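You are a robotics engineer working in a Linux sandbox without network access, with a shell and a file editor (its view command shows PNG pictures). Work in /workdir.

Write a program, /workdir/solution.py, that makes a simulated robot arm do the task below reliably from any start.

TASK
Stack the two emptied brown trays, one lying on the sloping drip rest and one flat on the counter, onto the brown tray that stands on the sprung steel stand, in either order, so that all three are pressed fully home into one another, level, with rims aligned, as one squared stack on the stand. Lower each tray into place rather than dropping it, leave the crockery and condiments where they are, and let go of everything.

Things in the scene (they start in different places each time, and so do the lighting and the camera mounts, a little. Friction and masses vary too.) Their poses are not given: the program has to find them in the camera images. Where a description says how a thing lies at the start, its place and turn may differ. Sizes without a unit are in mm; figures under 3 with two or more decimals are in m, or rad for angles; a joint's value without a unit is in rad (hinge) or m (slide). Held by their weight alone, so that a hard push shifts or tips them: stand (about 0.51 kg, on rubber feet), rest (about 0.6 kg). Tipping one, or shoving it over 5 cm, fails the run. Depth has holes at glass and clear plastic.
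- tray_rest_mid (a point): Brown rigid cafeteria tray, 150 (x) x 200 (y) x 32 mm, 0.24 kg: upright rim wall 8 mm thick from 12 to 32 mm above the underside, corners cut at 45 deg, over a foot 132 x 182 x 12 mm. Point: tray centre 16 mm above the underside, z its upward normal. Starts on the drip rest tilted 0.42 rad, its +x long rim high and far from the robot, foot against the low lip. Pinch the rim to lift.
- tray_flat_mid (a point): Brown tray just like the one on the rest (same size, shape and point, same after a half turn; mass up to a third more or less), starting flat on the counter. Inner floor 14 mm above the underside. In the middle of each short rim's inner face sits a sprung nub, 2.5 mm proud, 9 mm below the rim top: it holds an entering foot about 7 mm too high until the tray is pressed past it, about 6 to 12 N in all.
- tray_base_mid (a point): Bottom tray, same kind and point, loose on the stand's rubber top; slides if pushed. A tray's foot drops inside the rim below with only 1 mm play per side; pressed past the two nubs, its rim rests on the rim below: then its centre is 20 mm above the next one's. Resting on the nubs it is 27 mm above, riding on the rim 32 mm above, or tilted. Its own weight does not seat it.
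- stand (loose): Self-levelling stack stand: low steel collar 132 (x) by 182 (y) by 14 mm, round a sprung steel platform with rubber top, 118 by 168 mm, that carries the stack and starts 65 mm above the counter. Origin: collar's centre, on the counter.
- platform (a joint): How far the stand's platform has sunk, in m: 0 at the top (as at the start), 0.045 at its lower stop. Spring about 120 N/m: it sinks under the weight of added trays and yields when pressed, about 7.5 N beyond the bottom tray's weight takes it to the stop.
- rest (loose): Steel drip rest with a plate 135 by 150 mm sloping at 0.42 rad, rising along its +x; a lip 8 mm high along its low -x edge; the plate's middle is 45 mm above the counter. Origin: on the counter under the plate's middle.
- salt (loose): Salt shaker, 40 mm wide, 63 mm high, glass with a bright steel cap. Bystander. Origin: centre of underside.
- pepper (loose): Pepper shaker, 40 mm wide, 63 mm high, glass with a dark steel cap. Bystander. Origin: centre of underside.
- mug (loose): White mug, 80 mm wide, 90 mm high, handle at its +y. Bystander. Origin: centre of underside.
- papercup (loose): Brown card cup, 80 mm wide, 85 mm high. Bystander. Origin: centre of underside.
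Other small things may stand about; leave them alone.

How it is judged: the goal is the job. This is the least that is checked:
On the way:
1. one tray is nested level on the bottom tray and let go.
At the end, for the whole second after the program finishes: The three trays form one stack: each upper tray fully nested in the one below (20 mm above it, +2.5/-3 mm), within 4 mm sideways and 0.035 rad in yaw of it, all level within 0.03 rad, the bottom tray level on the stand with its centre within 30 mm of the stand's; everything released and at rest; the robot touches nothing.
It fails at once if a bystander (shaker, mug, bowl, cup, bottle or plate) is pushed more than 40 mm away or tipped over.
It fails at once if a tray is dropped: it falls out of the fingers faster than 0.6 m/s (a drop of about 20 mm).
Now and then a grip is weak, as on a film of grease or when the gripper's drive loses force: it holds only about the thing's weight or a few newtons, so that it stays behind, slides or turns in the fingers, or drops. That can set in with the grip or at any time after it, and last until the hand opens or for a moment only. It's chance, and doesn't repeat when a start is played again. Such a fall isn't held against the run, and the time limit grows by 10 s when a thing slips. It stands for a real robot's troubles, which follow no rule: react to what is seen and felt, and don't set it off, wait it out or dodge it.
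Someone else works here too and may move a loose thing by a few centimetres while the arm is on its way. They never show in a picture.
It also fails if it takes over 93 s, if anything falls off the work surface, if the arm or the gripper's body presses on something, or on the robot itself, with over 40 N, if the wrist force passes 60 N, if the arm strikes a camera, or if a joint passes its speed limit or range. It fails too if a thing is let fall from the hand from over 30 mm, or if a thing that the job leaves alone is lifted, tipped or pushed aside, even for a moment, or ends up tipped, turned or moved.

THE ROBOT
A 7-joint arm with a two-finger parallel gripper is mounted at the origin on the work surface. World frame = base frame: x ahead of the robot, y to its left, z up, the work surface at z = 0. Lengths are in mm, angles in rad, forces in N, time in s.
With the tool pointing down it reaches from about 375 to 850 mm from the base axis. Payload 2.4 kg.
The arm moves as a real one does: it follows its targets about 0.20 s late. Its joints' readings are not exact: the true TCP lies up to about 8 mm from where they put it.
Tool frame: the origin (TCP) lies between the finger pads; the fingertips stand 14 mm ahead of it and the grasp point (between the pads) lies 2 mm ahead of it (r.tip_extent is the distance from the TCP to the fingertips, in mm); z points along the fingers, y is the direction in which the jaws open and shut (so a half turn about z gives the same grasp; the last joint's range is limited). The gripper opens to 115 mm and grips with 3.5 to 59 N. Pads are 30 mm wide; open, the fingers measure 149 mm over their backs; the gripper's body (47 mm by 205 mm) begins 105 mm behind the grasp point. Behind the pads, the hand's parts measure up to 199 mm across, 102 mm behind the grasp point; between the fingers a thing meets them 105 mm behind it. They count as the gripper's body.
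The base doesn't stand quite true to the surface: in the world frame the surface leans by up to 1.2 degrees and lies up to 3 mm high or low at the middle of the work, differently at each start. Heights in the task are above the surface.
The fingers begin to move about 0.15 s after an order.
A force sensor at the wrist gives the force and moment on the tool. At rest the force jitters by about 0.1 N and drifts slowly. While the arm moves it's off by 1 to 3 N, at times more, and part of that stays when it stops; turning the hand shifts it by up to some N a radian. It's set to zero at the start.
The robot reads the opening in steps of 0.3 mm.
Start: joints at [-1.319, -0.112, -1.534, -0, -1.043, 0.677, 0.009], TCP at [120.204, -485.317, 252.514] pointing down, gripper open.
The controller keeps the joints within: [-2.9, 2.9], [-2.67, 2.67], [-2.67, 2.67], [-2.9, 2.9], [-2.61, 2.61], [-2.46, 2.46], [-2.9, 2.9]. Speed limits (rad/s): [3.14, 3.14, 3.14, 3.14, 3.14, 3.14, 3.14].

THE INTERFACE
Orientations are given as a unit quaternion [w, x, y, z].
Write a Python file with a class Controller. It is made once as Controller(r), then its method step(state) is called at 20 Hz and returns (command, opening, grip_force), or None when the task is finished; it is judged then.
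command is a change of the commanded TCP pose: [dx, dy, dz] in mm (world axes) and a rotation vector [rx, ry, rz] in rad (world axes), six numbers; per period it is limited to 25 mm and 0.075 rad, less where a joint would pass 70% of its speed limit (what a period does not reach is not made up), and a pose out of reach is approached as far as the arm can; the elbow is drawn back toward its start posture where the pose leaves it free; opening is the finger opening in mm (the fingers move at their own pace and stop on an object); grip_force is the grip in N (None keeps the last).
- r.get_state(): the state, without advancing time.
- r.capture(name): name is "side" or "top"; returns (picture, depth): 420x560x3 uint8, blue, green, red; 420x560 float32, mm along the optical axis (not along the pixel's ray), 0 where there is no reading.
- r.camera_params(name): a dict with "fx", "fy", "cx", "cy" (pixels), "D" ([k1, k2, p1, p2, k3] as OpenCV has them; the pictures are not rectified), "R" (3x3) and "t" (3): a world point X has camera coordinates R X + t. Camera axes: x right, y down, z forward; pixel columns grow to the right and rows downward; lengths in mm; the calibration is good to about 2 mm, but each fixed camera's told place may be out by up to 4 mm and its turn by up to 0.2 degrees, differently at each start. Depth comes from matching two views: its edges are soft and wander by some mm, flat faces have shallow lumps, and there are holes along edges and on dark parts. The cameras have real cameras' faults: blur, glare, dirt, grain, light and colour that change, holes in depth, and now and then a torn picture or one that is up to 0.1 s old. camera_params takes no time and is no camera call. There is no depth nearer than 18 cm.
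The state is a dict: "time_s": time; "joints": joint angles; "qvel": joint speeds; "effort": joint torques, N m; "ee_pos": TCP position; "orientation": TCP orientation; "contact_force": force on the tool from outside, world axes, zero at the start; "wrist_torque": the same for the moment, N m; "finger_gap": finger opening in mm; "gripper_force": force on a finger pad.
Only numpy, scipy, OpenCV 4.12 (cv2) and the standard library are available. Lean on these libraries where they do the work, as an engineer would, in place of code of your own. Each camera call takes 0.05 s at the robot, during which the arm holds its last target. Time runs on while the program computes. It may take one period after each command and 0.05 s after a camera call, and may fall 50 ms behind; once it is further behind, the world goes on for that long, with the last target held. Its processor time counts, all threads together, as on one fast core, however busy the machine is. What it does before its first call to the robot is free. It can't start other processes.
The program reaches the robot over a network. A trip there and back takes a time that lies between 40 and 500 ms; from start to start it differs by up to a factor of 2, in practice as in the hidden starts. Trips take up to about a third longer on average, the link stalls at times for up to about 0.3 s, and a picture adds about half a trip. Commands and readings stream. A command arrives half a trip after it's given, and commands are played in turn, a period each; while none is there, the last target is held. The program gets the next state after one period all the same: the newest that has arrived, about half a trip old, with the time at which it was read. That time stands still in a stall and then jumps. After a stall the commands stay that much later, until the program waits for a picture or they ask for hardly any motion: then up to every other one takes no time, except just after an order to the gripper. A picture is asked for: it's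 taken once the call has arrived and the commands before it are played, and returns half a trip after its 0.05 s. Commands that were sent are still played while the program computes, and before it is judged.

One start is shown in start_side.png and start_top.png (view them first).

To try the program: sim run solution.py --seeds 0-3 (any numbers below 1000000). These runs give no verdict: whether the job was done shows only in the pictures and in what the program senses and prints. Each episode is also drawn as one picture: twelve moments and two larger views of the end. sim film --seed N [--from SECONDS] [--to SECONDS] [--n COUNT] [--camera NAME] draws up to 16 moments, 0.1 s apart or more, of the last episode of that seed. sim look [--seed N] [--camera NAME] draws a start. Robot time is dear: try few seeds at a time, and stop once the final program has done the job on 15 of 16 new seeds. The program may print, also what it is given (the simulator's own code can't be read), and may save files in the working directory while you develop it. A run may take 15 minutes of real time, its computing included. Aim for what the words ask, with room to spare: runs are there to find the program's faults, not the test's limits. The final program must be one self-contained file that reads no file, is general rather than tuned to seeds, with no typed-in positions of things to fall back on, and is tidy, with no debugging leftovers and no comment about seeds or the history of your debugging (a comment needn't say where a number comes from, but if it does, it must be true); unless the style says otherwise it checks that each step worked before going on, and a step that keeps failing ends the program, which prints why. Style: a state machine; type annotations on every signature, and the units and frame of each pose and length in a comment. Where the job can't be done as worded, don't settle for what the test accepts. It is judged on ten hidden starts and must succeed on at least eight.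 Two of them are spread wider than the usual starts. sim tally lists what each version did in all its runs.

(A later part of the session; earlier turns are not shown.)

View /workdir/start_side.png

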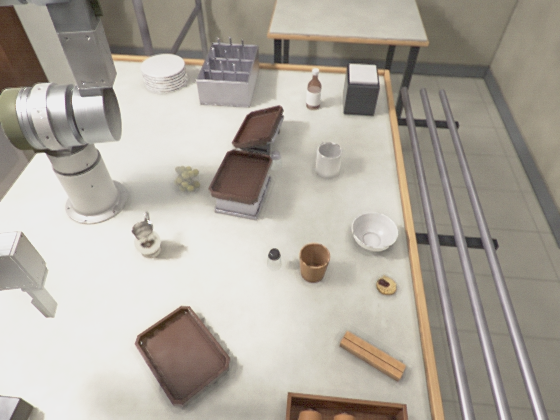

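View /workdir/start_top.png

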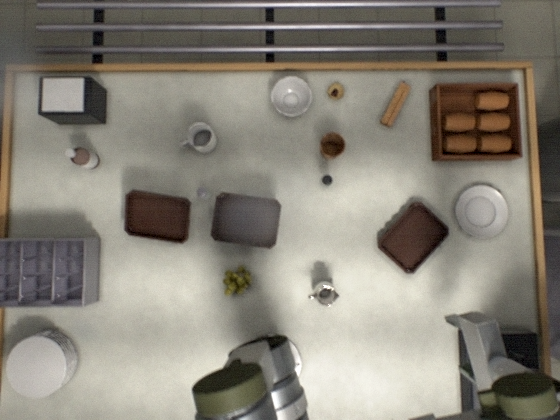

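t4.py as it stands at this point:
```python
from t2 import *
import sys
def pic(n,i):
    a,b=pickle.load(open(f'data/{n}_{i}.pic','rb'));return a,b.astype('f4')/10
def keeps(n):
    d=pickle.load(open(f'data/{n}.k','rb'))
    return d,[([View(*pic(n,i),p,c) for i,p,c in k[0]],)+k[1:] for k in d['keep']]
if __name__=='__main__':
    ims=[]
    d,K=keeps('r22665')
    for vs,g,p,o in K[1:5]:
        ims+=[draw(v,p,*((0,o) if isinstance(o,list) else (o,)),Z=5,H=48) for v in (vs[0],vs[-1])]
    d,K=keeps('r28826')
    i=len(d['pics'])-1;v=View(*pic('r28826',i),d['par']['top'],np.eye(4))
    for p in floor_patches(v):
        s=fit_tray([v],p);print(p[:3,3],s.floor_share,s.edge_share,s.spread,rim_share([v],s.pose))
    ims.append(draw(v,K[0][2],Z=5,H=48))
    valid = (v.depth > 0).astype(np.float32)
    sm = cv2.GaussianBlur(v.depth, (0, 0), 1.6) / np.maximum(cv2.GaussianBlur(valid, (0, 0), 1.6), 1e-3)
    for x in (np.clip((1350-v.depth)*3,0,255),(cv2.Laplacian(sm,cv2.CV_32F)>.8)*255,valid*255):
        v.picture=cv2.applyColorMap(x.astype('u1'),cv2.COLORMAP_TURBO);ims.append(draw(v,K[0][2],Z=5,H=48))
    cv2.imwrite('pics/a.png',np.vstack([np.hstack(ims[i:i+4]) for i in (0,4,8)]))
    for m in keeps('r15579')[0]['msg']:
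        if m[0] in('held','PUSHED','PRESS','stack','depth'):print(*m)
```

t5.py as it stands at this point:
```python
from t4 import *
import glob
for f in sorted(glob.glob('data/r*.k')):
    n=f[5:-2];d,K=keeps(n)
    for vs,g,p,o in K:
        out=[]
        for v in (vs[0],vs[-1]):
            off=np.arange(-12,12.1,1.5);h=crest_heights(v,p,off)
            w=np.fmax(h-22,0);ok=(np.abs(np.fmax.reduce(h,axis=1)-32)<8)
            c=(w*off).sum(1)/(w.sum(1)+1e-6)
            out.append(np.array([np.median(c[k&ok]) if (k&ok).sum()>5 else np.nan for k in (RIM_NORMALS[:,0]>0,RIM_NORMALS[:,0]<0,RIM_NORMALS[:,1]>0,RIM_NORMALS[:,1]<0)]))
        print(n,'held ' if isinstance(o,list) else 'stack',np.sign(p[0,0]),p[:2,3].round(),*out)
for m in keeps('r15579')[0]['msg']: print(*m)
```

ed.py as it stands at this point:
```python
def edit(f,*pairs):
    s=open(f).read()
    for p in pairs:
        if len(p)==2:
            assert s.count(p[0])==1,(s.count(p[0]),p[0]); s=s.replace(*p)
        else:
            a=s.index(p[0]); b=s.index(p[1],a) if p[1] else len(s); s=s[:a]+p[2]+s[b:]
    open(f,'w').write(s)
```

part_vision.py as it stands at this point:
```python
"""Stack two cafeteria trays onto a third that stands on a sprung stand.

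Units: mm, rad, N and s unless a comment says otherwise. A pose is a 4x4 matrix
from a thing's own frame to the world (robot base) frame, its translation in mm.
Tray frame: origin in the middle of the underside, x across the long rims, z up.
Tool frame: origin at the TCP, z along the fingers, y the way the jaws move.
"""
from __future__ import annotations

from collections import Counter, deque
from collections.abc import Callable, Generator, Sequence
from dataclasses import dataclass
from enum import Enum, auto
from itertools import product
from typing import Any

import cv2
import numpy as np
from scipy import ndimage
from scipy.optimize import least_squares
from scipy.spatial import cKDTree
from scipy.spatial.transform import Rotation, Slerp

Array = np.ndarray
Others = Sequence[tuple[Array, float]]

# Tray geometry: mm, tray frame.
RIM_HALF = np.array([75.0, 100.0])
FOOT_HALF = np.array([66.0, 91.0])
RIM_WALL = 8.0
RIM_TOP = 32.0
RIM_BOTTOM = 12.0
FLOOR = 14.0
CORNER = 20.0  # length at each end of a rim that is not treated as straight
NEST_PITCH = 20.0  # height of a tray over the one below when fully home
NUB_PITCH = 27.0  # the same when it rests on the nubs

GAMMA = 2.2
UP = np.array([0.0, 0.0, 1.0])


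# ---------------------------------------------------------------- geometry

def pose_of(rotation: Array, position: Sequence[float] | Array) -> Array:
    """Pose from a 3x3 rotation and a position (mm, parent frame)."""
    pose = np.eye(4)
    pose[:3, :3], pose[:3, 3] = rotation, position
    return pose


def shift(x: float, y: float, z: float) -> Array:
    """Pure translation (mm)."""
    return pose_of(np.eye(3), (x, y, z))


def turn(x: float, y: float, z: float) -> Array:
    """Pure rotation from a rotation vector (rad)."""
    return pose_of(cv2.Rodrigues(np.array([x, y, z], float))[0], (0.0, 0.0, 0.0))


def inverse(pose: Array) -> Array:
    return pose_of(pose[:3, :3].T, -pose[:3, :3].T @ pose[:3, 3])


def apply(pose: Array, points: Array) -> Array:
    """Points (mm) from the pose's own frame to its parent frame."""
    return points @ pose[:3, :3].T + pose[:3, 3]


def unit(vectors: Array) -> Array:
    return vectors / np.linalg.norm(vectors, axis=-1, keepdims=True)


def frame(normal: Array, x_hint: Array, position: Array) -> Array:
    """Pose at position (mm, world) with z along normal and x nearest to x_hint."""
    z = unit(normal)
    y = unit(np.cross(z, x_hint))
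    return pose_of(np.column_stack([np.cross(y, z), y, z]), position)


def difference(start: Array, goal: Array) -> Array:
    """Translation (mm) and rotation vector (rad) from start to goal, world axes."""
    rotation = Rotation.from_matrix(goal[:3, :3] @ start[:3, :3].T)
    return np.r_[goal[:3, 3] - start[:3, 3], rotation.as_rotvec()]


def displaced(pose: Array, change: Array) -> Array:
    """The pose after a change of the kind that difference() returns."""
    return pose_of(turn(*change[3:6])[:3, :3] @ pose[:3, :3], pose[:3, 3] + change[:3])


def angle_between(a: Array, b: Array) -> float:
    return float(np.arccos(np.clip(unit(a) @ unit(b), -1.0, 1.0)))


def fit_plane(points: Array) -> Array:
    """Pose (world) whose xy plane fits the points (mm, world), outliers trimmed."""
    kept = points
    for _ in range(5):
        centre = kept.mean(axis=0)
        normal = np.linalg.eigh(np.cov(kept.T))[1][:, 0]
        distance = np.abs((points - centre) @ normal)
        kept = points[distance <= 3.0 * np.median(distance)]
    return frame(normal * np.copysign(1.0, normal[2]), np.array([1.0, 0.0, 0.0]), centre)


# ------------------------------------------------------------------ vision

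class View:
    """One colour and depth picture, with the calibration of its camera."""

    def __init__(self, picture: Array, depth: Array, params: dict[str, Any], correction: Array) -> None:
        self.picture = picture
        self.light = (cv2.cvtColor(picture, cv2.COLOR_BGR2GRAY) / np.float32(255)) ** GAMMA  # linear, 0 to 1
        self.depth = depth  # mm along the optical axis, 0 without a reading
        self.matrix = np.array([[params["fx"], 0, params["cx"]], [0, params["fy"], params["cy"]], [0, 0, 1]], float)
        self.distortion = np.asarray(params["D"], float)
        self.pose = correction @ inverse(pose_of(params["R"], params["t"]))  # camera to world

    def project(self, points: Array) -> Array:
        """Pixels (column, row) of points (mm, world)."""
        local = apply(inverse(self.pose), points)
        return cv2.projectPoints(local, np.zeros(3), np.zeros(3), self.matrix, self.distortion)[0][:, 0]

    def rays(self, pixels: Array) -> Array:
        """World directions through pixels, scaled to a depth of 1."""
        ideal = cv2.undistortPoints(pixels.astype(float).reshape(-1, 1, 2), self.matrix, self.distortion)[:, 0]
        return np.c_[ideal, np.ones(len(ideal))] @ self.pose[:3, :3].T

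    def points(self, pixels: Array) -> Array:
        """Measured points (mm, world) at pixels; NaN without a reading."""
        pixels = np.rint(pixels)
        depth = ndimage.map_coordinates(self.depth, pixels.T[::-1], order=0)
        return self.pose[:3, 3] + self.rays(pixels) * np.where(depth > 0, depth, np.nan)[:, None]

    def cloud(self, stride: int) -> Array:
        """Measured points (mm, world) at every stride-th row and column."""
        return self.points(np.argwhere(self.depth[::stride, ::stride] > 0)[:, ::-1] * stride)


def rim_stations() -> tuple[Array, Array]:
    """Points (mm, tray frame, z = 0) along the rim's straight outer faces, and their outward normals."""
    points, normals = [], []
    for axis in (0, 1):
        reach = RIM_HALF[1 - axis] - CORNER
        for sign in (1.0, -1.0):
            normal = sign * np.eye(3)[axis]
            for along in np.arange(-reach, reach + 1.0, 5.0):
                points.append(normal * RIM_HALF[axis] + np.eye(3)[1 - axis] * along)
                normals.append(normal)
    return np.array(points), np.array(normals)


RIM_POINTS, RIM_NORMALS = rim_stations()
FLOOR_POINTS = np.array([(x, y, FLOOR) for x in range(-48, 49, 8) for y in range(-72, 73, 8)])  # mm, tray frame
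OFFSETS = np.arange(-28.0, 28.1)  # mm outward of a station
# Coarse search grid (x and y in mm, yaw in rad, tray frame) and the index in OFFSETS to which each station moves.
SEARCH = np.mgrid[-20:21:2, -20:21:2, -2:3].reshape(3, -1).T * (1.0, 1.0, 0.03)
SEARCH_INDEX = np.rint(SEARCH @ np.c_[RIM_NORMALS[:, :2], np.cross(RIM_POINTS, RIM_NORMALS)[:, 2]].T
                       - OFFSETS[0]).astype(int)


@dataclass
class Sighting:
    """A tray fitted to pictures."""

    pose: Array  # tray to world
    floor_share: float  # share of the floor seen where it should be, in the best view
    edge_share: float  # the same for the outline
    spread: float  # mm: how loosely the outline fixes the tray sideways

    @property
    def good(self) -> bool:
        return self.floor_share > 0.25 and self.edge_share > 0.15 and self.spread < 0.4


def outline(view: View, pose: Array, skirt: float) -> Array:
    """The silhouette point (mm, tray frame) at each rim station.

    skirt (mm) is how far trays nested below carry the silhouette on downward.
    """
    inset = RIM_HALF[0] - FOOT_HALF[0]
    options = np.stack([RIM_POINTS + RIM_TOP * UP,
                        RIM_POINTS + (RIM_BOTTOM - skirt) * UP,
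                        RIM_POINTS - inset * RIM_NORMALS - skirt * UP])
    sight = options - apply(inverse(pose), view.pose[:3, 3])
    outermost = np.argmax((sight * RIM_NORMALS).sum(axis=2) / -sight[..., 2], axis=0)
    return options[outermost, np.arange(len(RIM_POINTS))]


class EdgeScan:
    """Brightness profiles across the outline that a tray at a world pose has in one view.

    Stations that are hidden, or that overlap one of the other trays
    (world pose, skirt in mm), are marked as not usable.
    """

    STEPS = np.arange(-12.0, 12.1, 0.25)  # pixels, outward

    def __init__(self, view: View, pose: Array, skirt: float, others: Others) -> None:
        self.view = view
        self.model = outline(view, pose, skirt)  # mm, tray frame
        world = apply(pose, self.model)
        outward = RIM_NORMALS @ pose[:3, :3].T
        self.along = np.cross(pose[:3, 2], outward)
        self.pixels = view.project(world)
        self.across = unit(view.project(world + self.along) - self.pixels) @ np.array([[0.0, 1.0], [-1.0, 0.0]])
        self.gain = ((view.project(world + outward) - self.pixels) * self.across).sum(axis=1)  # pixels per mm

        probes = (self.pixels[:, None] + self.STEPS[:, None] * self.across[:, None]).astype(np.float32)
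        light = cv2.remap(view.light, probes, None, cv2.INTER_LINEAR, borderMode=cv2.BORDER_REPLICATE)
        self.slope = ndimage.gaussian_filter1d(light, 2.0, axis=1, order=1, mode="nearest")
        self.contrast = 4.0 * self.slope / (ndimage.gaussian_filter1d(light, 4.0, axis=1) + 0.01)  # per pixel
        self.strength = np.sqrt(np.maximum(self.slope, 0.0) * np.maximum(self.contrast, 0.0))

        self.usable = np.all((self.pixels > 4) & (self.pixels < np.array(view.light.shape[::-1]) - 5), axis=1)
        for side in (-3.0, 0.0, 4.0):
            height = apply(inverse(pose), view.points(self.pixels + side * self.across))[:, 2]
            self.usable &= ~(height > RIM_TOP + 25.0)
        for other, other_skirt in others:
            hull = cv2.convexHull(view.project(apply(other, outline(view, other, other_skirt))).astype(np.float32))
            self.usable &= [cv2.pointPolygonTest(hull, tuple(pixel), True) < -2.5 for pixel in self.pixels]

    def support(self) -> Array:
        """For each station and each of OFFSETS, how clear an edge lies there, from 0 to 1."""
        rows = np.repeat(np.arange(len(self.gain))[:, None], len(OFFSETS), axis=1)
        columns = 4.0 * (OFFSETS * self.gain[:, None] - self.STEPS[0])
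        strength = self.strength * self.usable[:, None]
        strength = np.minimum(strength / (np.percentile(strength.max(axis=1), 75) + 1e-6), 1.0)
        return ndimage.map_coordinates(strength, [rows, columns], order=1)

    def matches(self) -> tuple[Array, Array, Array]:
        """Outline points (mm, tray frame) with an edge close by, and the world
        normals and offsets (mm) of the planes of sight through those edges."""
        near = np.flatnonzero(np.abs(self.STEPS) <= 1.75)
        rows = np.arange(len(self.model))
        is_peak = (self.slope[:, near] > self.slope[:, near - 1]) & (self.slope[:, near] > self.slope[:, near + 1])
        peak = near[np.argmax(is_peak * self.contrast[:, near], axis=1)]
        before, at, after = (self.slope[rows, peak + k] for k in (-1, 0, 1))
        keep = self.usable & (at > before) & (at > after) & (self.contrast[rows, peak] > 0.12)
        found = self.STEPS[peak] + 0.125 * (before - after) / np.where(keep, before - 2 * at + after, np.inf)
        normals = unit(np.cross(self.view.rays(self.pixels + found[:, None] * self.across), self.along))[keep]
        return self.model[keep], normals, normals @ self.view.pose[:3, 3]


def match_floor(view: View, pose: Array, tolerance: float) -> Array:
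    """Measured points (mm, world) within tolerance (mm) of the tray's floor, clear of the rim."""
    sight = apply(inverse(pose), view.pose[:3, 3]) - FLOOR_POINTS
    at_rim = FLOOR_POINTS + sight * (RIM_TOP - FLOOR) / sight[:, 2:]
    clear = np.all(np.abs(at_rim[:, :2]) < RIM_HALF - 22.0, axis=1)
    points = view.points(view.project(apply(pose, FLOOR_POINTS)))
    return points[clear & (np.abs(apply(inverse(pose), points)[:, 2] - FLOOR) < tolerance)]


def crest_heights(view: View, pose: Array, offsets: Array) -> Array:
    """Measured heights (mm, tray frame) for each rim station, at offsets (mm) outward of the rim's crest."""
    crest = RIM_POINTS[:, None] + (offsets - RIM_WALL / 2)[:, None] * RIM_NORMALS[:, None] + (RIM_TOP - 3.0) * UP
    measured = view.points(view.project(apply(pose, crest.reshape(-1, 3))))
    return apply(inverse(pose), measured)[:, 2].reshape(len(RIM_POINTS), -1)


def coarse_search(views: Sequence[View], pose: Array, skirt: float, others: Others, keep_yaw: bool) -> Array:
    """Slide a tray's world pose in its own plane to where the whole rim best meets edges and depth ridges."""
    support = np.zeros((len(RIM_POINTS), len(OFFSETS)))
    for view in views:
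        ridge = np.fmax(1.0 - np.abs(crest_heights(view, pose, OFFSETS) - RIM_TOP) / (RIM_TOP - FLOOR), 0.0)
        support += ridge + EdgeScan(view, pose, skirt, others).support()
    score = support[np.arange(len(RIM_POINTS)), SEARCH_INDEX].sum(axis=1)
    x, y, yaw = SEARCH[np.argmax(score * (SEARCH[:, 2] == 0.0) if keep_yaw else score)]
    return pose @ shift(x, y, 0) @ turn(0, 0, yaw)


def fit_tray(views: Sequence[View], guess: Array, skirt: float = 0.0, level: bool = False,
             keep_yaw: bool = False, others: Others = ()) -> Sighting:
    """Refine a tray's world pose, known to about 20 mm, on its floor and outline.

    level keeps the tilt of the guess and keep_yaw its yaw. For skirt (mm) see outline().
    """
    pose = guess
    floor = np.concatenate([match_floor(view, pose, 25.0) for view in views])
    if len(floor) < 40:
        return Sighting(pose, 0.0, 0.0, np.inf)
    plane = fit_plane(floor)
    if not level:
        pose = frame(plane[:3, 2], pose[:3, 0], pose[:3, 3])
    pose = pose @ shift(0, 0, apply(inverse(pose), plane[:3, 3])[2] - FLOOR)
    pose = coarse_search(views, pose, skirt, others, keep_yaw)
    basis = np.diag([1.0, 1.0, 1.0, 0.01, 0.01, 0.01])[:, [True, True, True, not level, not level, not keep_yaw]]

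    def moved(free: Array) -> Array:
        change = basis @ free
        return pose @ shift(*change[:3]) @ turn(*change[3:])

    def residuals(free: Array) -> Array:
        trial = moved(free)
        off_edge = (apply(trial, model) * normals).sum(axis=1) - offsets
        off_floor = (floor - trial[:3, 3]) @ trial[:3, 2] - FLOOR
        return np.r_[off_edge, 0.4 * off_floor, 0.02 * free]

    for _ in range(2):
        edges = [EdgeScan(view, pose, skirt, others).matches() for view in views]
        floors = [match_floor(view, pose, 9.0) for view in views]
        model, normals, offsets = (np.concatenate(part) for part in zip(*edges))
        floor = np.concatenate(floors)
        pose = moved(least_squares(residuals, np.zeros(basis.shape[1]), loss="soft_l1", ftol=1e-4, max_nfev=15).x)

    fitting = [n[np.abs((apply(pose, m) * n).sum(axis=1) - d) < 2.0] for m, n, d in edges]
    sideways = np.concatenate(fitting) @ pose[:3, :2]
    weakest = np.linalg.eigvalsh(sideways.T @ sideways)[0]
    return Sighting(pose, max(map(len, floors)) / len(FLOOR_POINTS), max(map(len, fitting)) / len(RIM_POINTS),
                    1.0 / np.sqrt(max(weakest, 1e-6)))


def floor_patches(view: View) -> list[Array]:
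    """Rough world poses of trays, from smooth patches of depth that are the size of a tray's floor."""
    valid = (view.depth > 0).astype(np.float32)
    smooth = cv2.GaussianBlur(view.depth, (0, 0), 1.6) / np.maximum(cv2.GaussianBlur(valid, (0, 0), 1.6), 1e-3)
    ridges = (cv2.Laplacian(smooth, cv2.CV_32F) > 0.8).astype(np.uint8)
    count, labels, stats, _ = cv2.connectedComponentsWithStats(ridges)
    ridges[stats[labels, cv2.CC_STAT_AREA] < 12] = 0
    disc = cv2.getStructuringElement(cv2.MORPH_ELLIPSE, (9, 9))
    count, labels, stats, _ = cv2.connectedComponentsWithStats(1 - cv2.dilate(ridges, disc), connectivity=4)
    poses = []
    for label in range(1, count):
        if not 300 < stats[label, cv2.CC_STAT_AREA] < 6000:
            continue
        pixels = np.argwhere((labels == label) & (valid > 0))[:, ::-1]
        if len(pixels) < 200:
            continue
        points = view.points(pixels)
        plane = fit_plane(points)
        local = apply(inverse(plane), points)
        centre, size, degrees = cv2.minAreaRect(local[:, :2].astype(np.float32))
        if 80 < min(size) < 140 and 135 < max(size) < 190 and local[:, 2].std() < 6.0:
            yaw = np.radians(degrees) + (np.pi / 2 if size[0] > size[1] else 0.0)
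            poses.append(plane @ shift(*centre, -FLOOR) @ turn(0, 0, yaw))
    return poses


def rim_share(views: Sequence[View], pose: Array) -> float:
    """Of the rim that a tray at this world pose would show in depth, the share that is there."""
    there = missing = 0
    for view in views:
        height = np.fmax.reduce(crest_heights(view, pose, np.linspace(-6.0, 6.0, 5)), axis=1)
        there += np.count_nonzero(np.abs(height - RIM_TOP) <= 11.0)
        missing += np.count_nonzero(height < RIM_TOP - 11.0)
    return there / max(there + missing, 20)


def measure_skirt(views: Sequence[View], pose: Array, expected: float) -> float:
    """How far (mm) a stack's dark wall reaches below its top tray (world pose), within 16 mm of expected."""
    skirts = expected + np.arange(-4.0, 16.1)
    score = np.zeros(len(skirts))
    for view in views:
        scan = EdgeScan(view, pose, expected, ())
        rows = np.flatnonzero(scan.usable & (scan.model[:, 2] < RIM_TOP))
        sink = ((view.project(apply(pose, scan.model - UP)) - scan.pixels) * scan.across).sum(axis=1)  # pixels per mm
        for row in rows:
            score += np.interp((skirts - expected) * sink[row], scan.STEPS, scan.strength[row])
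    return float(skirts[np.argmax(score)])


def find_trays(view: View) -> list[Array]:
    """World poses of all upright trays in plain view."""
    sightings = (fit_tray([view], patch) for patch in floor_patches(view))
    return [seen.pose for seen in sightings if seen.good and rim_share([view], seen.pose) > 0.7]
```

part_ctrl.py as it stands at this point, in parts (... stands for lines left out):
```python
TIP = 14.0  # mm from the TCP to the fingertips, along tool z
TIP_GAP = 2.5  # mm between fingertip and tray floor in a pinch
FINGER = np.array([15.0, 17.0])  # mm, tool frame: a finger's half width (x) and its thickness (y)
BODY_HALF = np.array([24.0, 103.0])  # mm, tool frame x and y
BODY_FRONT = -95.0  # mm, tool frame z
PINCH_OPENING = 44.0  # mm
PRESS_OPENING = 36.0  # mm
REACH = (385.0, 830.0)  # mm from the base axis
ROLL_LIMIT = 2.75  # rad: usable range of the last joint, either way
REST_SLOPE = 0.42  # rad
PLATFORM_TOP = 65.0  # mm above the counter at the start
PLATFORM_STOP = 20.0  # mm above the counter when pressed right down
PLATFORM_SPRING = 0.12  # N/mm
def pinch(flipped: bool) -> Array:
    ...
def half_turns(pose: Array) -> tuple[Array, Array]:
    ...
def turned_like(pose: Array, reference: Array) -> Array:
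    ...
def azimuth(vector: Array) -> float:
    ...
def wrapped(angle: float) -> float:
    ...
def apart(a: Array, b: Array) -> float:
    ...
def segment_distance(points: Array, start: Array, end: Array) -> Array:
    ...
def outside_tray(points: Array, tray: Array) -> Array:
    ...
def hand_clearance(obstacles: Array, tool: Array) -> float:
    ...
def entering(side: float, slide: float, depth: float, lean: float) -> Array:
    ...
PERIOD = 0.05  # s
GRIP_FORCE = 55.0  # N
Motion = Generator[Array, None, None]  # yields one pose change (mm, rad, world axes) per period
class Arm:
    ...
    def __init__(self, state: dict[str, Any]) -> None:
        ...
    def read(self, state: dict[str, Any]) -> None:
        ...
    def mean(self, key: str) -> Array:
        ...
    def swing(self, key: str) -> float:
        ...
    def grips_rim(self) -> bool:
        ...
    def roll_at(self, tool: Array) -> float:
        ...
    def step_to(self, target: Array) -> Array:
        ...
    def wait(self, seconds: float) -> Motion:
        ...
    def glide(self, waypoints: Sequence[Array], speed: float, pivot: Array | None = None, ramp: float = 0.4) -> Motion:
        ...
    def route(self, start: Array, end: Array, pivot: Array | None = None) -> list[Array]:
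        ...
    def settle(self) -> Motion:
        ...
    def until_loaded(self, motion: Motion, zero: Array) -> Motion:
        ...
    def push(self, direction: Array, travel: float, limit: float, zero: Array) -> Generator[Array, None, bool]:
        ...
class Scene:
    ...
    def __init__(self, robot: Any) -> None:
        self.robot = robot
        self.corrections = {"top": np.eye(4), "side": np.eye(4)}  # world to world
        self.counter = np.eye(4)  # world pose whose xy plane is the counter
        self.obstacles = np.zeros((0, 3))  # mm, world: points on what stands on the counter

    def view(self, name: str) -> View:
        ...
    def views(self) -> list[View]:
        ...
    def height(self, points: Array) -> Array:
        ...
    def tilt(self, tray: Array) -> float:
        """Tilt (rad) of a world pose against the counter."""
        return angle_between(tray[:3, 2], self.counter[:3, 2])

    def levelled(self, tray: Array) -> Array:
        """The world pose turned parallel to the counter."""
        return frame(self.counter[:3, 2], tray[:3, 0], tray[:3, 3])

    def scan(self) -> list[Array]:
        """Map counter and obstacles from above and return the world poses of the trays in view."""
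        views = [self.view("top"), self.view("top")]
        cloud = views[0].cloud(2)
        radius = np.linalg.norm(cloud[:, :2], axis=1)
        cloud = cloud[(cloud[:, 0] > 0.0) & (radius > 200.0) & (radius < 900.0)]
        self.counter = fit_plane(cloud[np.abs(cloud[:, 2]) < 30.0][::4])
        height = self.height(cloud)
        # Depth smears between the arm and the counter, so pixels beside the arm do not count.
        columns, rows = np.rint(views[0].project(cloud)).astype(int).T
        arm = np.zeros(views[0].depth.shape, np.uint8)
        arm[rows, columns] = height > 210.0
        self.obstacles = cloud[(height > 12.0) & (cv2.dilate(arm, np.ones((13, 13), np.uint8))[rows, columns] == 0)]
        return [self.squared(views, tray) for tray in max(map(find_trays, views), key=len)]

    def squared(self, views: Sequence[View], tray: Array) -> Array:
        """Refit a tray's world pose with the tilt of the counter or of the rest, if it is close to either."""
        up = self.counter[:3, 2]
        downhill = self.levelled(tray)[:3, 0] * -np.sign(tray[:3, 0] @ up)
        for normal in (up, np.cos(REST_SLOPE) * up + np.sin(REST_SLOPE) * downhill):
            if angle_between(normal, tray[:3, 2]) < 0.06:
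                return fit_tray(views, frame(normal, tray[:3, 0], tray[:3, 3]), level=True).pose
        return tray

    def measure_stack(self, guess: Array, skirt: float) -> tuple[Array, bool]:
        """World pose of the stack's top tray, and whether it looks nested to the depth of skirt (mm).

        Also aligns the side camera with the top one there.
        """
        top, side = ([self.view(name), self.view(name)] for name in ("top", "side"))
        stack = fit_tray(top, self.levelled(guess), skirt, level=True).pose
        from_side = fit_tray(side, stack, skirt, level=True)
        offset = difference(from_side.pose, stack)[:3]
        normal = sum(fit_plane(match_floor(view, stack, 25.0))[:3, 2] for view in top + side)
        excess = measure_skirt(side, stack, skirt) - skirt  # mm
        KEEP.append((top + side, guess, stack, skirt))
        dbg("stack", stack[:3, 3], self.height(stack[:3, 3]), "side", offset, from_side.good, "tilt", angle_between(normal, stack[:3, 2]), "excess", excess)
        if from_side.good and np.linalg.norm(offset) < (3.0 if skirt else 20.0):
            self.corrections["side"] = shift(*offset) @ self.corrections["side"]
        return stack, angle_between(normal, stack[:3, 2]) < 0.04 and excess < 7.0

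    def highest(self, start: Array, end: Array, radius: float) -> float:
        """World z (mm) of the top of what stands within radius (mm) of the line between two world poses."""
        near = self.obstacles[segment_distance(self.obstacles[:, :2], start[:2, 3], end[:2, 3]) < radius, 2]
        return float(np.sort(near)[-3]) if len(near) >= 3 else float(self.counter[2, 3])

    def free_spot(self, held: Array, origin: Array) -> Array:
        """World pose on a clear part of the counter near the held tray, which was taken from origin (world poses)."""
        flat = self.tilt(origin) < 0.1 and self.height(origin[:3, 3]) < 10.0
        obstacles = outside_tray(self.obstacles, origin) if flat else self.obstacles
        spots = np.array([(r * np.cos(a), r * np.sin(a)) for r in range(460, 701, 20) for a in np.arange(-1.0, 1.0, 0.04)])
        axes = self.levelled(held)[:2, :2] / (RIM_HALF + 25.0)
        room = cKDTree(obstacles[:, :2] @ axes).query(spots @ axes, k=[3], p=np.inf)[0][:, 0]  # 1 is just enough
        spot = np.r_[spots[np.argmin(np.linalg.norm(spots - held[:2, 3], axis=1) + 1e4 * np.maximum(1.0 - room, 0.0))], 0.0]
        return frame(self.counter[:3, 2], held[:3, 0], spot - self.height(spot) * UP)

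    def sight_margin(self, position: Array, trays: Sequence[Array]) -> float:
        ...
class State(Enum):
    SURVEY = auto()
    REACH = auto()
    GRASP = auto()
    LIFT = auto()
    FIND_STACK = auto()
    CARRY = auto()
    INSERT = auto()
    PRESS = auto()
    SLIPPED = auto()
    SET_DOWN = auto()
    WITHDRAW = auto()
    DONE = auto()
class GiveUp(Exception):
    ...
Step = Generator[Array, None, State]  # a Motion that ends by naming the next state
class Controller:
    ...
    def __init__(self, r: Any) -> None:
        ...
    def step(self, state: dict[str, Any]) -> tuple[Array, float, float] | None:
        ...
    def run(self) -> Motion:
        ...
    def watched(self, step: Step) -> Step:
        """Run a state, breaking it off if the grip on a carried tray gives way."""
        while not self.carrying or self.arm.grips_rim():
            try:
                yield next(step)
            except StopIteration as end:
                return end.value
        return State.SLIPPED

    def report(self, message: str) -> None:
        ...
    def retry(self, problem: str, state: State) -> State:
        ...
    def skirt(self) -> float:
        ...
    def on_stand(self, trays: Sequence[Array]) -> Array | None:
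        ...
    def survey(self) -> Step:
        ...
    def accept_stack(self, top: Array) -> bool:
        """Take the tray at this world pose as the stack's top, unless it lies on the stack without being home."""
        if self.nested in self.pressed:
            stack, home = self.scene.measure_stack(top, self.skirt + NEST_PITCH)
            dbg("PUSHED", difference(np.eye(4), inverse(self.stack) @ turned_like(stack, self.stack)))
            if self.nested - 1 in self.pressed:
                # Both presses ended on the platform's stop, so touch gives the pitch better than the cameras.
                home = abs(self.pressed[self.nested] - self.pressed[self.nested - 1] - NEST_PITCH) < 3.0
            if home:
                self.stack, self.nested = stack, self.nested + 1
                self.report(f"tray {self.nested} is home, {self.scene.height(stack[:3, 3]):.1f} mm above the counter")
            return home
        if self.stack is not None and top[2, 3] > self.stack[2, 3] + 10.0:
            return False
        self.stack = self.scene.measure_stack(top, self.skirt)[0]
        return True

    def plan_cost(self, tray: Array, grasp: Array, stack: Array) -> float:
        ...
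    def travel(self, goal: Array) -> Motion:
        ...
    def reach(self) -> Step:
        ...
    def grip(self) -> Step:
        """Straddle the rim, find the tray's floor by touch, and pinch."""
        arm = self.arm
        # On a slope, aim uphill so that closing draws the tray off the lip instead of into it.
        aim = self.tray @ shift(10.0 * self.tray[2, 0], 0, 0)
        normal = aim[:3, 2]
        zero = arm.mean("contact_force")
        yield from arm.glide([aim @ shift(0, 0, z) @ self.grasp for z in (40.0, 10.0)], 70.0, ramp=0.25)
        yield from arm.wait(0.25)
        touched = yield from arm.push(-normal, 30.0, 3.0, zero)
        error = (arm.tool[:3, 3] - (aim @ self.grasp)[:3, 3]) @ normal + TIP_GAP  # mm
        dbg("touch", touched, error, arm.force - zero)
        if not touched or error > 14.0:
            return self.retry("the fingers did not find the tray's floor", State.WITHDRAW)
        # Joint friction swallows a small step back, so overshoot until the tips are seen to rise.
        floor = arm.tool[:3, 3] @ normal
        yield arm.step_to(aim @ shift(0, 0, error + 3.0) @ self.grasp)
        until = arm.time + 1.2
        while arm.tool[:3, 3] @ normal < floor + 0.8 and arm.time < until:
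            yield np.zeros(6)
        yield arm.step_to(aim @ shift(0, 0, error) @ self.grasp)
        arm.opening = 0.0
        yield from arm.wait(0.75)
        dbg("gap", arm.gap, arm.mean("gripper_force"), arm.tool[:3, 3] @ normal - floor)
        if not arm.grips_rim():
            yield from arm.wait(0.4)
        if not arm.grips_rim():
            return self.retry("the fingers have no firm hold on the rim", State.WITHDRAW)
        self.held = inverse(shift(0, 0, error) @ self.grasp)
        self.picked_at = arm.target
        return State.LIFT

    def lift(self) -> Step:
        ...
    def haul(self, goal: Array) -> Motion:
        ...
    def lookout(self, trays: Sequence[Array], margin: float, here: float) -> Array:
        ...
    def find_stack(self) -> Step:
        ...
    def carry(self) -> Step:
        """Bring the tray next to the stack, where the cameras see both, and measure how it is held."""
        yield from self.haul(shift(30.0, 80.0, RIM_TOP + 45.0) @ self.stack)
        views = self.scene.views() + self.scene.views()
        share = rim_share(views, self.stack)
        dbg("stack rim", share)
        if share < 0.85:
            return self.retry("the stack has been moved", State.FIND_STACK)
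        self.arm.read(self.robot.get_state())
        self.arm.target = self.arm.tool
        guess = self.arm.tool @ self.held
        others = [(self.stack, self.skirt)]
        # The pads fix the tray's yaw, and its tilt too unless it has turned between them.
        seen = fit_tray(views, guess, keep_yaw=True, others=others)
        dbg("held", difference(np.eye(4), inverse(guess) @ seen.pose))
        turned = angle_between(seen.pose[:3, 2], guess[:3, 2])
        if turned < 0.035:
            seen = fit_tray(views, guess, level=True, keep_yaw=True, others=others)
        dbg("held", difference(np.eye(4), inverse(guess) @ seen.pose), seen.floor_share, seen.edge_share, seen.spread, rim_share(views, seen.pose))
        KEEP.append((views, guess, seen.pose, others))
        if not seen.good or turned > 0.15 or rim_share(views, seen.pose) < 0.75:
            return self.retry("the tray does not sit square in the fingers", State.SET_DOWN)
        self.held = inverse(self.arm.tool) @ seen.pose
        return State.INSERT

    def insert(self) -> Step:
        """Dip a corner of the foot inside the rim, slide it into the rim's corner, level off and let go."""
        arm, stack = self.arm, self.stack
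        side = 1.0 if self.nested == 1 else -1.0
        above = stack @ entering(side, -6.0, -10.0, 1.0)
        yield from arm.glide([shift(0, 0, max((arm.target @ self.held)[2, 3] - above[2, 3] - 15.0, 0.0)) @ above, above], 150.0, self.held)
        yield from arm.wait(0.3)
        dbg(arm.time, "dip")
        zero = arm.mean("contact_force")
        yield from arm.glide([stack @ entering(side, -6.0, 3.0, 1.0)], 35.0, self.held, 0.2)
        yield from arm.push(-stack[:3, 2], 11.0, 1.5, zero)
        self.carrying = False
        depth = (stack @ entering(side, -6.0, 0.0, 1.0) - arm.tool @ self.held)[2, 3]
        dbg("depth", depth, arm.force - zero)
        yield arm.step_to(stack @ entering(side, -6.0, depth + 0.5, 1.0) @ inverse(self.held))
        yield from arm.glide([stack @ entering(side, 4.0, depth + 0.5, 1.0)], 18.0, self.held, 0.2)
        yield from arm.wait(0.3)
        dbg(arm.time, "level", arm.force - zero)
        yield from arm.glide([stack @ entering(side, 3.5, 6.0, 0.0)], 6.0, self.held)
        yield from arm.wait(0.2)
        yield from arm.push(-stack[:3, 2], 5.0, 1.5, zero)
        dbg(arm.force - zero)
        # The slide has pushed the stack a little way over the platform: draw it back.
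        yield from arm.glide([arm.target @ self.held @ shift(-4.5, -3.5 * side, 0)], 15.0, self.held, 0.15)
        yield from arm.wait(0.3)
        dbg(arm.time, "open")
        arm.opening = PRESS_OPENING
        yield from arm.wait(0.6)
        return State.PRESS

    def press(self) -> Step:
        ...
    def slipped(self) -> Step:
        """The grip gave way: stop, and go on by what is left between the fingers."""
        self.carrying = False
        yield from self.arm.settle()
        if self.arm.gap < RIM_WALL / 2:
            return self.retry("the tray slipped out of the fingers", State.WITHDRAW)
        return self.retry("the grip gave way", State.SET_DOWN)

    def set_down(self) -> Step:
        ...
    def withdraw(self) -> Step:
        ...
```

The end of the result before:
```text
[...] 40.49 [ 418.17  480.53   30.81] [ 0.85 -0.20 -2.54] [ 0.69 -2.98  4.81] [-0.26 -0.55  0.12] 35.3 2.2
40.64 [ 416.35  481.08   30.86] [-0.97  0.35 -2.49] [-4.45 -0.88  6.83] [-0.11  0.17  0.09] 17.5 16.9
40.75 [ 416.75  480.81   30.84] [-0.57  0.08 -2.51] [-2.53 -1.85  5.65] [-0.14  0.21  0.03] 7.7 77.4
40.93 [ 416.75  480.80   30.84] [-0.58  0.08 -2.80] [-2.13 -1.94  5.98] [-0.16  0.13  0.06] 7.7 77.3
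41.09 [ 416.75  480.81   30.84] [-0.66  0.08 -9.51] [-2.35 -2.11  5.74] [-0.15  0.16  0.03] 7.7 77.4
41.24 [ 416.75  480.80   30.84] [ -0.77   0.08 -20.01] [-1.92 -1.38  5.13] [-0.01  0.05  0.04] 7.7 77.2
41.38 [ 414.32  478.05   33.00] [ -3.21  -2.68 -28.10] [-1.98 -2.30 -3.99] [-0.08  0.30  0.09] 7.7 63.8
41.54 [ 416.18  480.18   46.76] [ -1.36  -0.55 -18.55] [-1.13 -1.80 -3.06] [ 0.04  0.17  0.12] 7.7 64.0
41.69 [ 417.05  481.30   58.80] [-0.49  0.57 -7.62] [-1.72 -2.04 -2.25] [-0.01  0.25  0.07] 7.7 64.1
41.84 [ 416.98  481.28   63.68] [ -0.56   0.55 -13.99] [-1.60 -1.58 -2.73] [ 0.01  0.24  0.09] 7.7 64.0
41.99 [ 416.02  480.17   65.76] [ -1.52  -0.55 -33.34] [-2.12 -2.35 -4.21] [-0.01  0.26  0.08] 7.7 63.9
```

```bash
cd /workdir; cat > t5.py <<'E'
from t4 import *
import glob
np.set_printoptions(precision=3)
for f in sorted(glob.glob('data/r*.k')):
    n=f[5:-2];d,K=keeps(n)
    vs=K[0][0]
    c=vs[0].cloud(4);T=fit_plane(c[(c[:,0]>200)&(c[:,0]<850)&(abs(c[:,1])<600)&(abs(c[:,2])<30)])
    for p in find_trays(vs[0]):
        print(n,'%.3f'%angle_between(p[:3,2],T[:3,2]),['%.3f'%angle_between(fit_plane(match_floor(v,p,25))[:3,2],T[:3,2]) for v in vs])
    for vs,g,p,o in K:
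        if isinstance(o,list):
            F=[match_floor(v,p,25) for v in vs]
            print('   held',[(len(x),(fit_plane(x)[:3,2]@g[:3,:2])) for x in F if len(x)>20],fit_plane(np.concatenate(F))[:3,2]@g[:3,:2])
E
python3 t5.py
```

```text
r15579 0.010 ['0.015', '0.013', '0.002', '0.011']
r15579 0.489 ['0.446', '0.430', '0.438', '0.425']
r15579 0.009 ['0.009', '0.009', '0.013', '0.005']
   held [(134, array([-0.016,  0.027])), (234, array([-0.01 ,  0.019])), (137, array([-0.006,  0.019])), (234, array([-0.005,  0.009]))] [-0.008  0.019]
   held [(138, array([-0.032,  0.047])), (221, array([-0.038,  0.029])), (138, array([-0.028,  0.052])), (220, array([-0.017,  0.035]))] [-0.027  0.036]
r22665 0.042 ['0.046', '0.035', '0.023', '0.028']
r22665 0.019 ['0.026', '0.002', '0.036', '0.012']
r22665 0.405 ['0.434', '0.431', '0.425', '0.424']
   held [(169, array([0.019, 0.017])), (208, array([-0.008, -0.   ])), (163, array([ 0.019, -0.007])), (208, array([0.02 , 0.034]))] [0.012 0.005]
   held [(176, array([-0.013,  0.04 ])), (206, array([0.007, 0.013])), (181, array([-0.006,  0.016])), (206, array([0.011, 0.025]))] [0.008 0.012]
r28826 0.425 ['0.419', '0.417', '0.420', '0.435']
r28826 0.013 ['0.022', '0.015', '0.009', '0.014']
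r28826 0.010 ['0.011', '0.009', '0.008', '0.008']
   held [(96, array([ 0.001, -0.009])), (234, array([-0.018,  0.016])), (97, array([0.034, 0.03 ])), (234, array([0.004, 0.014]))] [-0.005  0.01 ]
r46293 0.469 ['0.421', '0.437', '0.392', '0.408']
r46293 0.017 ['0.018', '0.005', '0.009', '0.017']
r46293 0.004 ['0.010', '0.005', '0.039', '0.018']
   held [(109, array([-0.073,  0.045])), (233, array([-0.058, -0.001])), (106, array([-0.044,  0.074])), (233, array([-0.06 , -0.004]))] [-0.058  0.002]
   held [(110, array([0.021, 0.064])), (234, array([-0.003,  0.011])), (113, array([0.006, 0.052])), (234, array([-0.005,  0.018]))] [0.001 0.017]
```

```bash
cd /workdir; python3 - <<'E'
from ed import edit
edit('part_vision.py',
("    basis = np.diag(","    def residuals",'''
    def moved(free: Array) -> Array:
        """The pose shifted by free[:3] (mm) and turned by free[3] (0.01 rad), if that is given."""
        return pose @ shift(*free[:3]) @ turn(0, 0, 0.01 * free[3:].sum())

'''),
("np.zeros(basis.shape[1])","np.zeros(3 if keep_yaw else 4)"),
("if seen.good and rim_share([view], seen.pose) > 0.7]","if seen.edge_share > 0.25 and rim_share([view], seen.pose) > 0.7]"),
("OFFSETS = np.arange(-28.0, 28.1)","OFFSETS = np.arange(-32.0, 32.1)"),
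("np.mgrid[-20:21:2, -20:21:2, -2:3]","np.mgrid[-20:21:2, -28:29:2, -2:3]"),
("np.arange(-12.0, 12.1, 0.25)","np.arange(-14.0, 14.1, 0.25)"),
)
edit('part_ctrl.py',
("        self.obstacles = np.zeros((0, 3))  # mm, world: points on what stands on the counter\n",
'''        self.clutter = np.zeros((0, 3))  # mm, world: points on everything but trays, from all scans so far
        self.obstacles = self.clutter  # the same, with the trays of the last scan
        self.top: list[View] = []  # the pictures of the last scan
        self.side: list[View] = []
'''),
("    def scan(","    def measure_stack",'''    def scan(self) -> list[Array]:
        """Map the counter and what stands on it, and return the world poses of the trays in view."""
        self.top, self.side = ([self.view(name), self.view(name)] for name in ("top", "side"))
        cloud = self.top[0].cloud(2)
        radius = np.linalg.norm(cloud[:, :2], axis=1)
        cloud = cloud[(cloud[:, 0] > 0.0) & (radius > 150.0) & (radius < 1000.0)]
        self.counter = fit_plane(cloud[np.abs(cloud[:, 2]) < 30.0][::4])
        trays = [self.squared(tray) for tray in max(map(find_trays, self.top), key=len)]

        # Depth smears between the arm and the counter, so pixels beside the arm do not count.
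        height = self.height(cloud)
        columns, rows = np.rint(self.top[0].project(cloud)).astype(int).T
        arm = np.zeros(self.top[0].depth.shape, np.uint8)
        arm[rows, columns] = height > 210.0
        standing = cloud[(height > 13.0) & (cv2.dilate(arm, np.ones((13, 13), np.uint8))[rows, columns] == 0)]
        standing = standing[cKDTree(standing).query(standing, k=[3])[0][:, 0] < 15.0]  # lone points are noise
        self.obstacles = np.r_[self.clutter, standing]
        self.clutter = np.r_[self.clutter, reduce(outside_tray, trays, standing)]
        return trays

    def squared(self, tray: Array) -> Array:
        """Refit a tray's world pose, with the tilt of the counter or of the rest if it is close to either."""
        measured = floor_normal(self.top + self.side, tray)
        up = self.counter[:3, 2]
        downhill = self.levelled(tray)[:3, 0] * -np.sign(tray[:3, 0] @ up)
        normal = next(option for option in (up, np.cos(REST_SLOPE) * up + np.sin(REST_SLOPE) * downhill, measured)
                      if angle_between(option, measured) < 0.04)
        dbg("normal", angle_between(normal, measured))
        return fit_tray(self.top, frame(normal, tray[:3, 0], tray[:3, 3]), level=True).pose

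'''),
("        top, side = ([self.view(name), self.view(name)] for name in (\"top\", \"side\"))\n        stack","    def highest",'''        stack = fit_tray(self.top, self.levelled(guess), skirt, level=True).pose
        from_side = fit_tray(self.side, stack, skirt, level=True)
        offset = difference(from_side.pose, stack)[:3]  # mm, world
        tilt = angle_between(floor_normal(self.top + self.side, stack), stack[:3, 2])
        excess = measure_skirt(self.side, stack, skirt) - skirt  # mm
        KEEP.append((self.top + self.side, guess, stack, skirt))
        dbg("stack", stack[:3, 3], self.height(stack[:3, 3]), "side", offset, from_side.good, "tilt", tilt, "excess", excess)
        if from_side.good and np.linalg.norm(offset) < (3.0 if skirt else 20.0):
            self.corrections["side"] = shift(*offset) @ self.corrections["side"]
        return stack, tilt < 0.04 and excess < 10.0

'''),
("                return end.value\n","                return end.value\n        self.carrying = False\n"),
('''between the fingers."""
        self.carrying = False
''','''between the fingers."""
'''),
("            if self.nested - 1 in self.pressed:","            if home:",'''            home = home and stack[2, 3] - self.stack[2, 3] < NEST_PITCH + 2.5
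            if self.nested - 1 in self.pressed:
                # Both presses ended on the platform's stop, so touch gives the pitch better than the cameras.
                home = self.pressed[self.nested] - self.pressed[self.nested - 1] < NEST_PITCH + 1.5
'''),
("        until = arm.time + 1.2\n","        yield arm.step_to(aim @ shift(0, 0, error) @",'''        for extra in np.interp(np.arange(24), (8, 20), (3.0, 8.0)):  # mm
            if arm.tool[:3, 3] @ normal > floor + 0.6:
                break
            yield arm.step_to(aim @ shift(0, 0, error + extra) @ self.grasp)
'''),
("        yield arm.step_to(aim @ shift(0, 0, error + 3.0) @ self.grasp)\n",""),
("for z in (40.0, 10.0)], 70.0","for z in (40.0, 13.0)], 70.0"),
("arm.push(-normal, 30.0, 3.0, zero)","arm.push(-normal, 32.0, 3.0, zero)"),
("shift(30.0, 80.0, RIM_TOP + 45.0)","shift(105.0, 0.0, RIM_TOP + 35.0)"),
('dbg("stack rim", share)','dbg("stack rim", share, difference(self.stack, coarse_search(views, self.stack, self.skirt, [(self.arm.tool @ self.held, 0.0)], False)))'),
("stack @ entering(side, 3.5, 6.0, 0.0)","stack @ entering(side, 3.5, max(depth - 2.5, 6.0), 0.0)"),
("        yield arm.step_to(stack @ entering(side, -6.0, depth",'''        if depth < 4.0:
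            yield from arm.glide([above], 60.0, self.held)
            self.carrying = True
            return self.retry("the foot came down on the rim", State.FIND_STACK)
        yield arm.step_to(stack @ entering(side, -6.0, depth'''),
("(RIM_HALF + 25.0)","(RIM_HALF + 35.0)"),
)
edit('part_vision.py',("def crest_heights",'''def floor_normal(views: Sequence[View], pose: Array) -> Array:
    """World normal of the floor of the tray near this world pose, from depth alone."""
    floors = [floor for view in views if len(floor := match_floor(view, pose, 25.0)) >= 40]
    return unit(pose[:3, 2] + sum(len(floor) ** 2 * fit_plane(floor)[:3, 2] for floor in floors))


def crest_heights'''),
("    plane = fit_plane(floor)\n    if not level:","    pose = coarse_search",'''    if not level:
        pose = frame(floor_normal(views, pose), pose[:3, 0], pose[:3, 3])
    pose = pose @ shift(0, 0, np.median(apply(inverse(pose), floor)[:, 2]) - FLOOR)
'''),
("from itertools","from functools import reduce\nfrom itertools"))
E
cat > go.sh <<'E'
cat part_vision.py part_ctrl.py part_dev.py > dev.py
for s in "$@"; do sim run dev.py --seeds $s > out_$s.txt 2>&1; grep -aE "^seed|peaks|data/r| s  |held|PUSHED|PRESS T|stack|Error|File|depth|SLIP|SET_|FIND" out_$s.txt | grep -av drawn | sed 's/(forces smoothed.*limit)//' | head -150; done
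E
time bash go.sh 7-10 3-4
```

```text
seed 7: ran (61.95 s, 1.08 s of it while the program computed)
  peaks : {'wrist_N': 24.35, 'joint_speed': 0.46}
    /workdir/data/r28826
    stack [ 519.704 -301.039   64.093] 64.949 side [ 1.706 -1.5    1.001] True tilt 0.006 excess -4.0
    stack rim 1.0 [0. 0. 0. 0. 0. 0.]
    held [ 3.711 -6.179  1.17  -0.017  0.003 -0.   ]
    held [ 3.726 -5.835  0.972  0.     0.     0.   ] 0.895 0.295 0.167 0.992
    depth 7.418 [ 0.174 -0.04   2.349]
    PRESS True {1: 98.68113033896475} [-3.771  2.682 22.42 ]
    stack [ 521.941 -301.077   79.055] 79.85 side [ 0.365 -0.146  0.11 ] True tilt 0.006 excess -3.0
    PUSHED [ 2.388  0.36  14.934 -0.     0.    -0.   ]
     29.7 s  tray 2 is home, 79.9 mm above the counter
    stack rim 0.995 [ 1.995 -0.142  0.02   0.     0.     0.   ]
    held [ 3.79  -6.785 -1.359 -0.002 -0.004  0.   ]
    held [ 3.709 -6.707 -1.371  0.     0.     0.   ] 0.915 0.339 0.13 0.996
    depth 10.791 [0.401 0.215 0.401]
    PRESS True {1: 98.68113033896475, 2: 118.58685712492644} [-3.522  2.457 21.776]
    stack [ 523.103 -301.902   94.47 ] 95.33 side [-0.837  1.163 -0.371] True tilt 0.009 excess 2.0
    PUSHED [ 1.371 -0.498 15.412  0.    -0.    -0.012]
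     59.8 s  tray 3 is home, 95.3 mm above the counter
     59.8 s  done: three trays nested on the stand
seed 8: ran (67.43 s, 1.26 s of it while the program computed)
  peaks : {'wrist_N': 25.56, 'joint_speed': 0.4}; upsets: ['tray_flat was moved 16 mm at 4.7 s']
    /workdir/data/r57409
    stack [490.49   -1.807  66.338] 65.52 side [1.118 3.951 1.641] True tilt 0.008 excess 4.0
      5.8 s  the tray has been moved
    stack [490.464  -1.716  66.024] 65.278 side [-0.024 -0.358  0.144] True tilt 0.008 excess -3.0
    stack rim 0.986 [0. 0. 0. 0. 0. 0.]
    held [ 5.624  4.955 -2.012  0.018  0.003  0.   ]
    held [ 5.648  4.454 -1.829  0.     0.     0.   ] 0.895 0.58 0.11 0.976
    depth 8.985 [-0.238  0.233  1.997]
    PRESS True {1: 101.0955015888848} [-4.209  0.595 23.841]
    stack [492.088  -0.692  80.621] 79.878 side [ 0.186 -0.058  0.155] True tilt 0.008 excess -2.0
    PUSHED [ 1.601  0.853 14.611  0.001  0.    -0.002]
     36.2 s  tray 2 is home, 79.9 mm above the counter
    stack rim 1.0 [0. 0. 0. 0. 0. 0.]
    held [ 5.88  -7.73  -0.041 -0.004 -0.003  0.   ]
    held [ 5.85  -7.638 -0.071  0.     0.     0.   ] 0.895 0.562 0.111 0.987
    depth 11.37 [ 0.524 -0.42   0.244]
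    PRESS True {1: 101.0955015888848, 2: 121.06101513810347} [-3.701  0.169 23.065]
    stack [493.269  -2.404  96.639] 95.984 side [-0.687  0.309 -0.684] True tilt 0.014 excess -2.0
    PUSHED [ 0.892 -1.819 16.025 -0.    -0.    -0.012]
     65.3 s  tray 3 is home, 96.0 mm above the counter
     65.3 s  done: three trays nested on the stand
seed 9: ran (70.15 s, 1.36 s of it while the program computed)
  peaks : {'wrist_N': 26.31, 'joint_speed': 0.4}; upsets: ['tray_flat was moved 22 mm at 4.2 s']
    /workdir/data/r15579
    stack [ 408.708 -285.566   69.07 ] 65.554 side [ 8.028 -1.353  3.493] True tilt 0.01 excess -3.0
      5.9 s  the tray has been moved
    stack [ 408.747 -285.465   68.672] 65.05 side [-0.24   0.371 -0.7  ] True tilt 0.008 excess -2.0
    stack rim 1.0 [0. 0. 0. 0. 0. 0.]
    held [ 8.645 -8.877 -1.067 -0.005 -0.003  0.   ]
    held [ 8.561 -8.735 -1.081  0.     0.     0.   ] 0.935 0.562 0.104 0.988
    depth 7.744 [ 0.084 -0.03   2.016]
    PRESS True {1: 101.20669606581424} [-2.404  3.403 24.398]
    stack [ 410.123 -286.175   85.992] 82.591 side [0.018 0.039 0.001] True tilt 0.008 excess -3.0
    PUSHED [ 1.036 -0.981 17.331  0.     0.    -0.003]
     38.6 s  tray 2 is home, 82.6 mm above the counter
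    stack rim 1.0 [0. 0. 0. 0. 0. 0.]
    held [ 8.624 -3.735  2.525 -0.003 -0.008  0.   ]
    held [ 8.481 -3.615  2.488  0.     0.     0.   ] 0.907 0.562 0.101 0.994
    depth 11.639 [-0.21   0.326  0.893]
    PRESS True {1: 101.20669606581424, 2: 121.35640893506273} [-2.343  3.21  23.161]
    stack [ 411.902 -288.192   99.685] 96.216 side [-0.382  1.024  0.296] True tilt 0.005 excess 0.0
    PUSHED [ 1.328 -2.298 13.7    0.     0.    -0.013]
     68.1 s  tray 3 is home, 96.2 mm above the counter
     68.1 s  done: three trays nested on the stand
seed 10: ran (73.62 s, 1.42 s of it while the program computed)
  peaks : {'wrist_N': 23.09, 'joint_speed': 0.52}
    /workdir/data/r54525
    stack [ 561.181 -333.98    63.208] 65.189 side [ 2.125 -4.744 -3.712] True tilt 0.003 excess -4.0
    stack rim 0.994 [0. 0. 0. 0. 0. 0.]
    held [  4.954 -10.837  -8.657  -0.005   0.024  -0.   ]
    held [  5.504 -10.966  -8.686   0.      0.      0.   ] 0.895 0.366 0.155 0.992
    depth 9.919 [-0.373  0.1    2.2  ]
    PRESS True {1: 102.09620172257964} [-3.059  2.479 21.094]
    stack [ 562.201 -333.484   79.744] 81.877 side [-0.766  1.049 -0.195] True tilt 0.001 excess -2.0
    PUSHED [ 0.662  0.779 16.543  0.     0.    -0.006]
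     30.1 s  tray 2 is home, 81.9 mm above the counter
    38.525 SLIPPED
     38.9 s  the grip gave way
    38.933 SET_DOWN
    stack [ 562.126 -333.636   79.95 ] 82.245 side [ 0.033 -0.191  0.081] True tilt 0.008 excess -4.0
    stack rim 0.994 [0. 0. 0. 0. 0. 0.]
    held [ 5.182 -0.932  0.4    0.017 -0.004 -0.   ]
    held [ 5.187 -1.173  0.525  0.     0.     0.   ] 0.826 0.429 0.145 0.992
    depth 11.195 [0.316 0.205 0.56 ]
    PRESS True {1: 102.09620172257964, 2: 122.35268295417585} [-3.346  2.723 21.169]
    stack [ 563.184 -335.704   94.336] 96.649 side [0.433 0.891 0.506] True tilt 0.007 excess -2.0
    PUSHED [ 1.16  -1.75  14.421  0.    -0.001 -0.   ]
     71.5 s  tray 3 is home, 96.6 mm above the counter
     71.5 s  done: three trays nested on the stand
seed 3: ran (67.13 s, 1.25 s of it while the program computed)
  peaks : {'wrist_N': 23.19, 'joint_speed': 0.31}; upsets: ['tray_flat was moved 25 mm at 3.5 s']
    /workdir/data/r22665
    stack [556.93  366.189  63.457] 64.978 side [-1.518  1.048  2.23 ] True tilt 0.009 excess 1.0
      5.2 s  the tray has been moved
    stack [556.742 366.19   63.899] 65.183 side [-0.178  0.313  0.271] True tilt 0.01 excess -2.0
    stack rim 0.955 [1.947 4.026 0.054 0.    0.    0.   ]
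    held [ 1.231  0.457  1.501 -0.004 -0.002  0.   ]
    held [1.05  0.632 1.542 0.    0.    0.   ] 0.818 0.438 0.161 0.957
    depth 9.219 [0.02  0.068 1.594]
    PRESS True {1: 101.95277195103806} [-4.245 -2.602 21.797]
    stack [560.38  367.456  77.537] 78.837 side [-0.057  0.352 -0.535] True tilt 0.012 excess -2.0
    PUSHED [ 3.927  1.264 13.558  0.    -0.    -0.011]
     34.9 s  tray 2 is home, 78.8 mm above the counter
    stack rim 0.954 [ 2.005 -1.995  0.033  0.     0.     0.   ]
    held [ 3.294 -9.52  -1.666 -0.015 -0.017  0.   ]
    held [ 3.268 -8.952 -1.662  0.     0.     0.   ] 0.818 0.348 0.148 0.971
    depth 11.474 [ 0.027 -0.166  0.792]
    PRESS True {1: 101.95277195103806, 2: 121.9957290250082} [-3.922 -3.045 20.94 ]
    stack [562.758 366.107  95.056] 96.38 side [-0.375  0.989  0.004] True tilt 0.007 excess -1.0
    PUSHED [ 2.727 -1.29  17.472 -0.     0.001 -0.017]
     65.0 s  tray 3 is home, 96.4 mm above the counter
     65.0 s  done: three trays nested on the stand
seed 4: ran (59.73 s, 0.95 s of it while the program computed)
  peaks : {'wrist_N': 25.29, 'joint_speed': 0.39}
    /workdir/data/r25196
    stack [522.385  77.812  60.994] 65.112 side [ 0.838  3.264 -8.481] True tilt 0.008 excess -4.0
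    stack rim 1.0 [0. 0. 0. 0. 0. 0.]
    held [ 3.33   4.461 -0.201 -0.005 -0.021  0.   ]
    held [ 3.017  4.603 -0.029  0.     0.     0.   ] 0.895 0.402 0.118 0.974
    depth 7.889 [ 0.046 -0.139  2.09 ]
    PRESS True {1: 108.61759692839537} [-4.286  0.557 22.936]
    stack [524.437  78.855  76.353] 80.594 side [-0.371  1.098  0.161] True tilt 0.009 excess 1.0
    PUSHED [ 1.705  1.217 15.388 -0.    -0.    -0.008]
     30.2 s  tray 2 is home, 80.6 mm above the counter
    stack rim 0.986 [0. 0. 0. 0. 0. 0.]
    held [ 1.812  3.496 -1.342 -0.003  0.001 -0.   ]
    held [ 1.835  3.503 -1.38   0.     0.     0.   ] 0.883 0.438 0.129 0.969
    depth 11.353 [-0.111 -0.014  0.592]
    PRESS True {1: 108.61759692839537, 2: 128.69962069010953} [-3.935  0.065 22.833]
    stack [527.486  77.302  91.965] 96.256 side [ 0.424 -0.841 -0.027] True tilt 0.005 excess -4.0
    PUSHED [ 3.047 -1.199 15.644  0.    -0.    -0.012]
     57.6 s  tray 3 is home, 96.3 mm above the counter
     57.6 s  done: three trays nested on the stand

real	3m49.199s
user	0m0.103s
sys	0m0.020s
```

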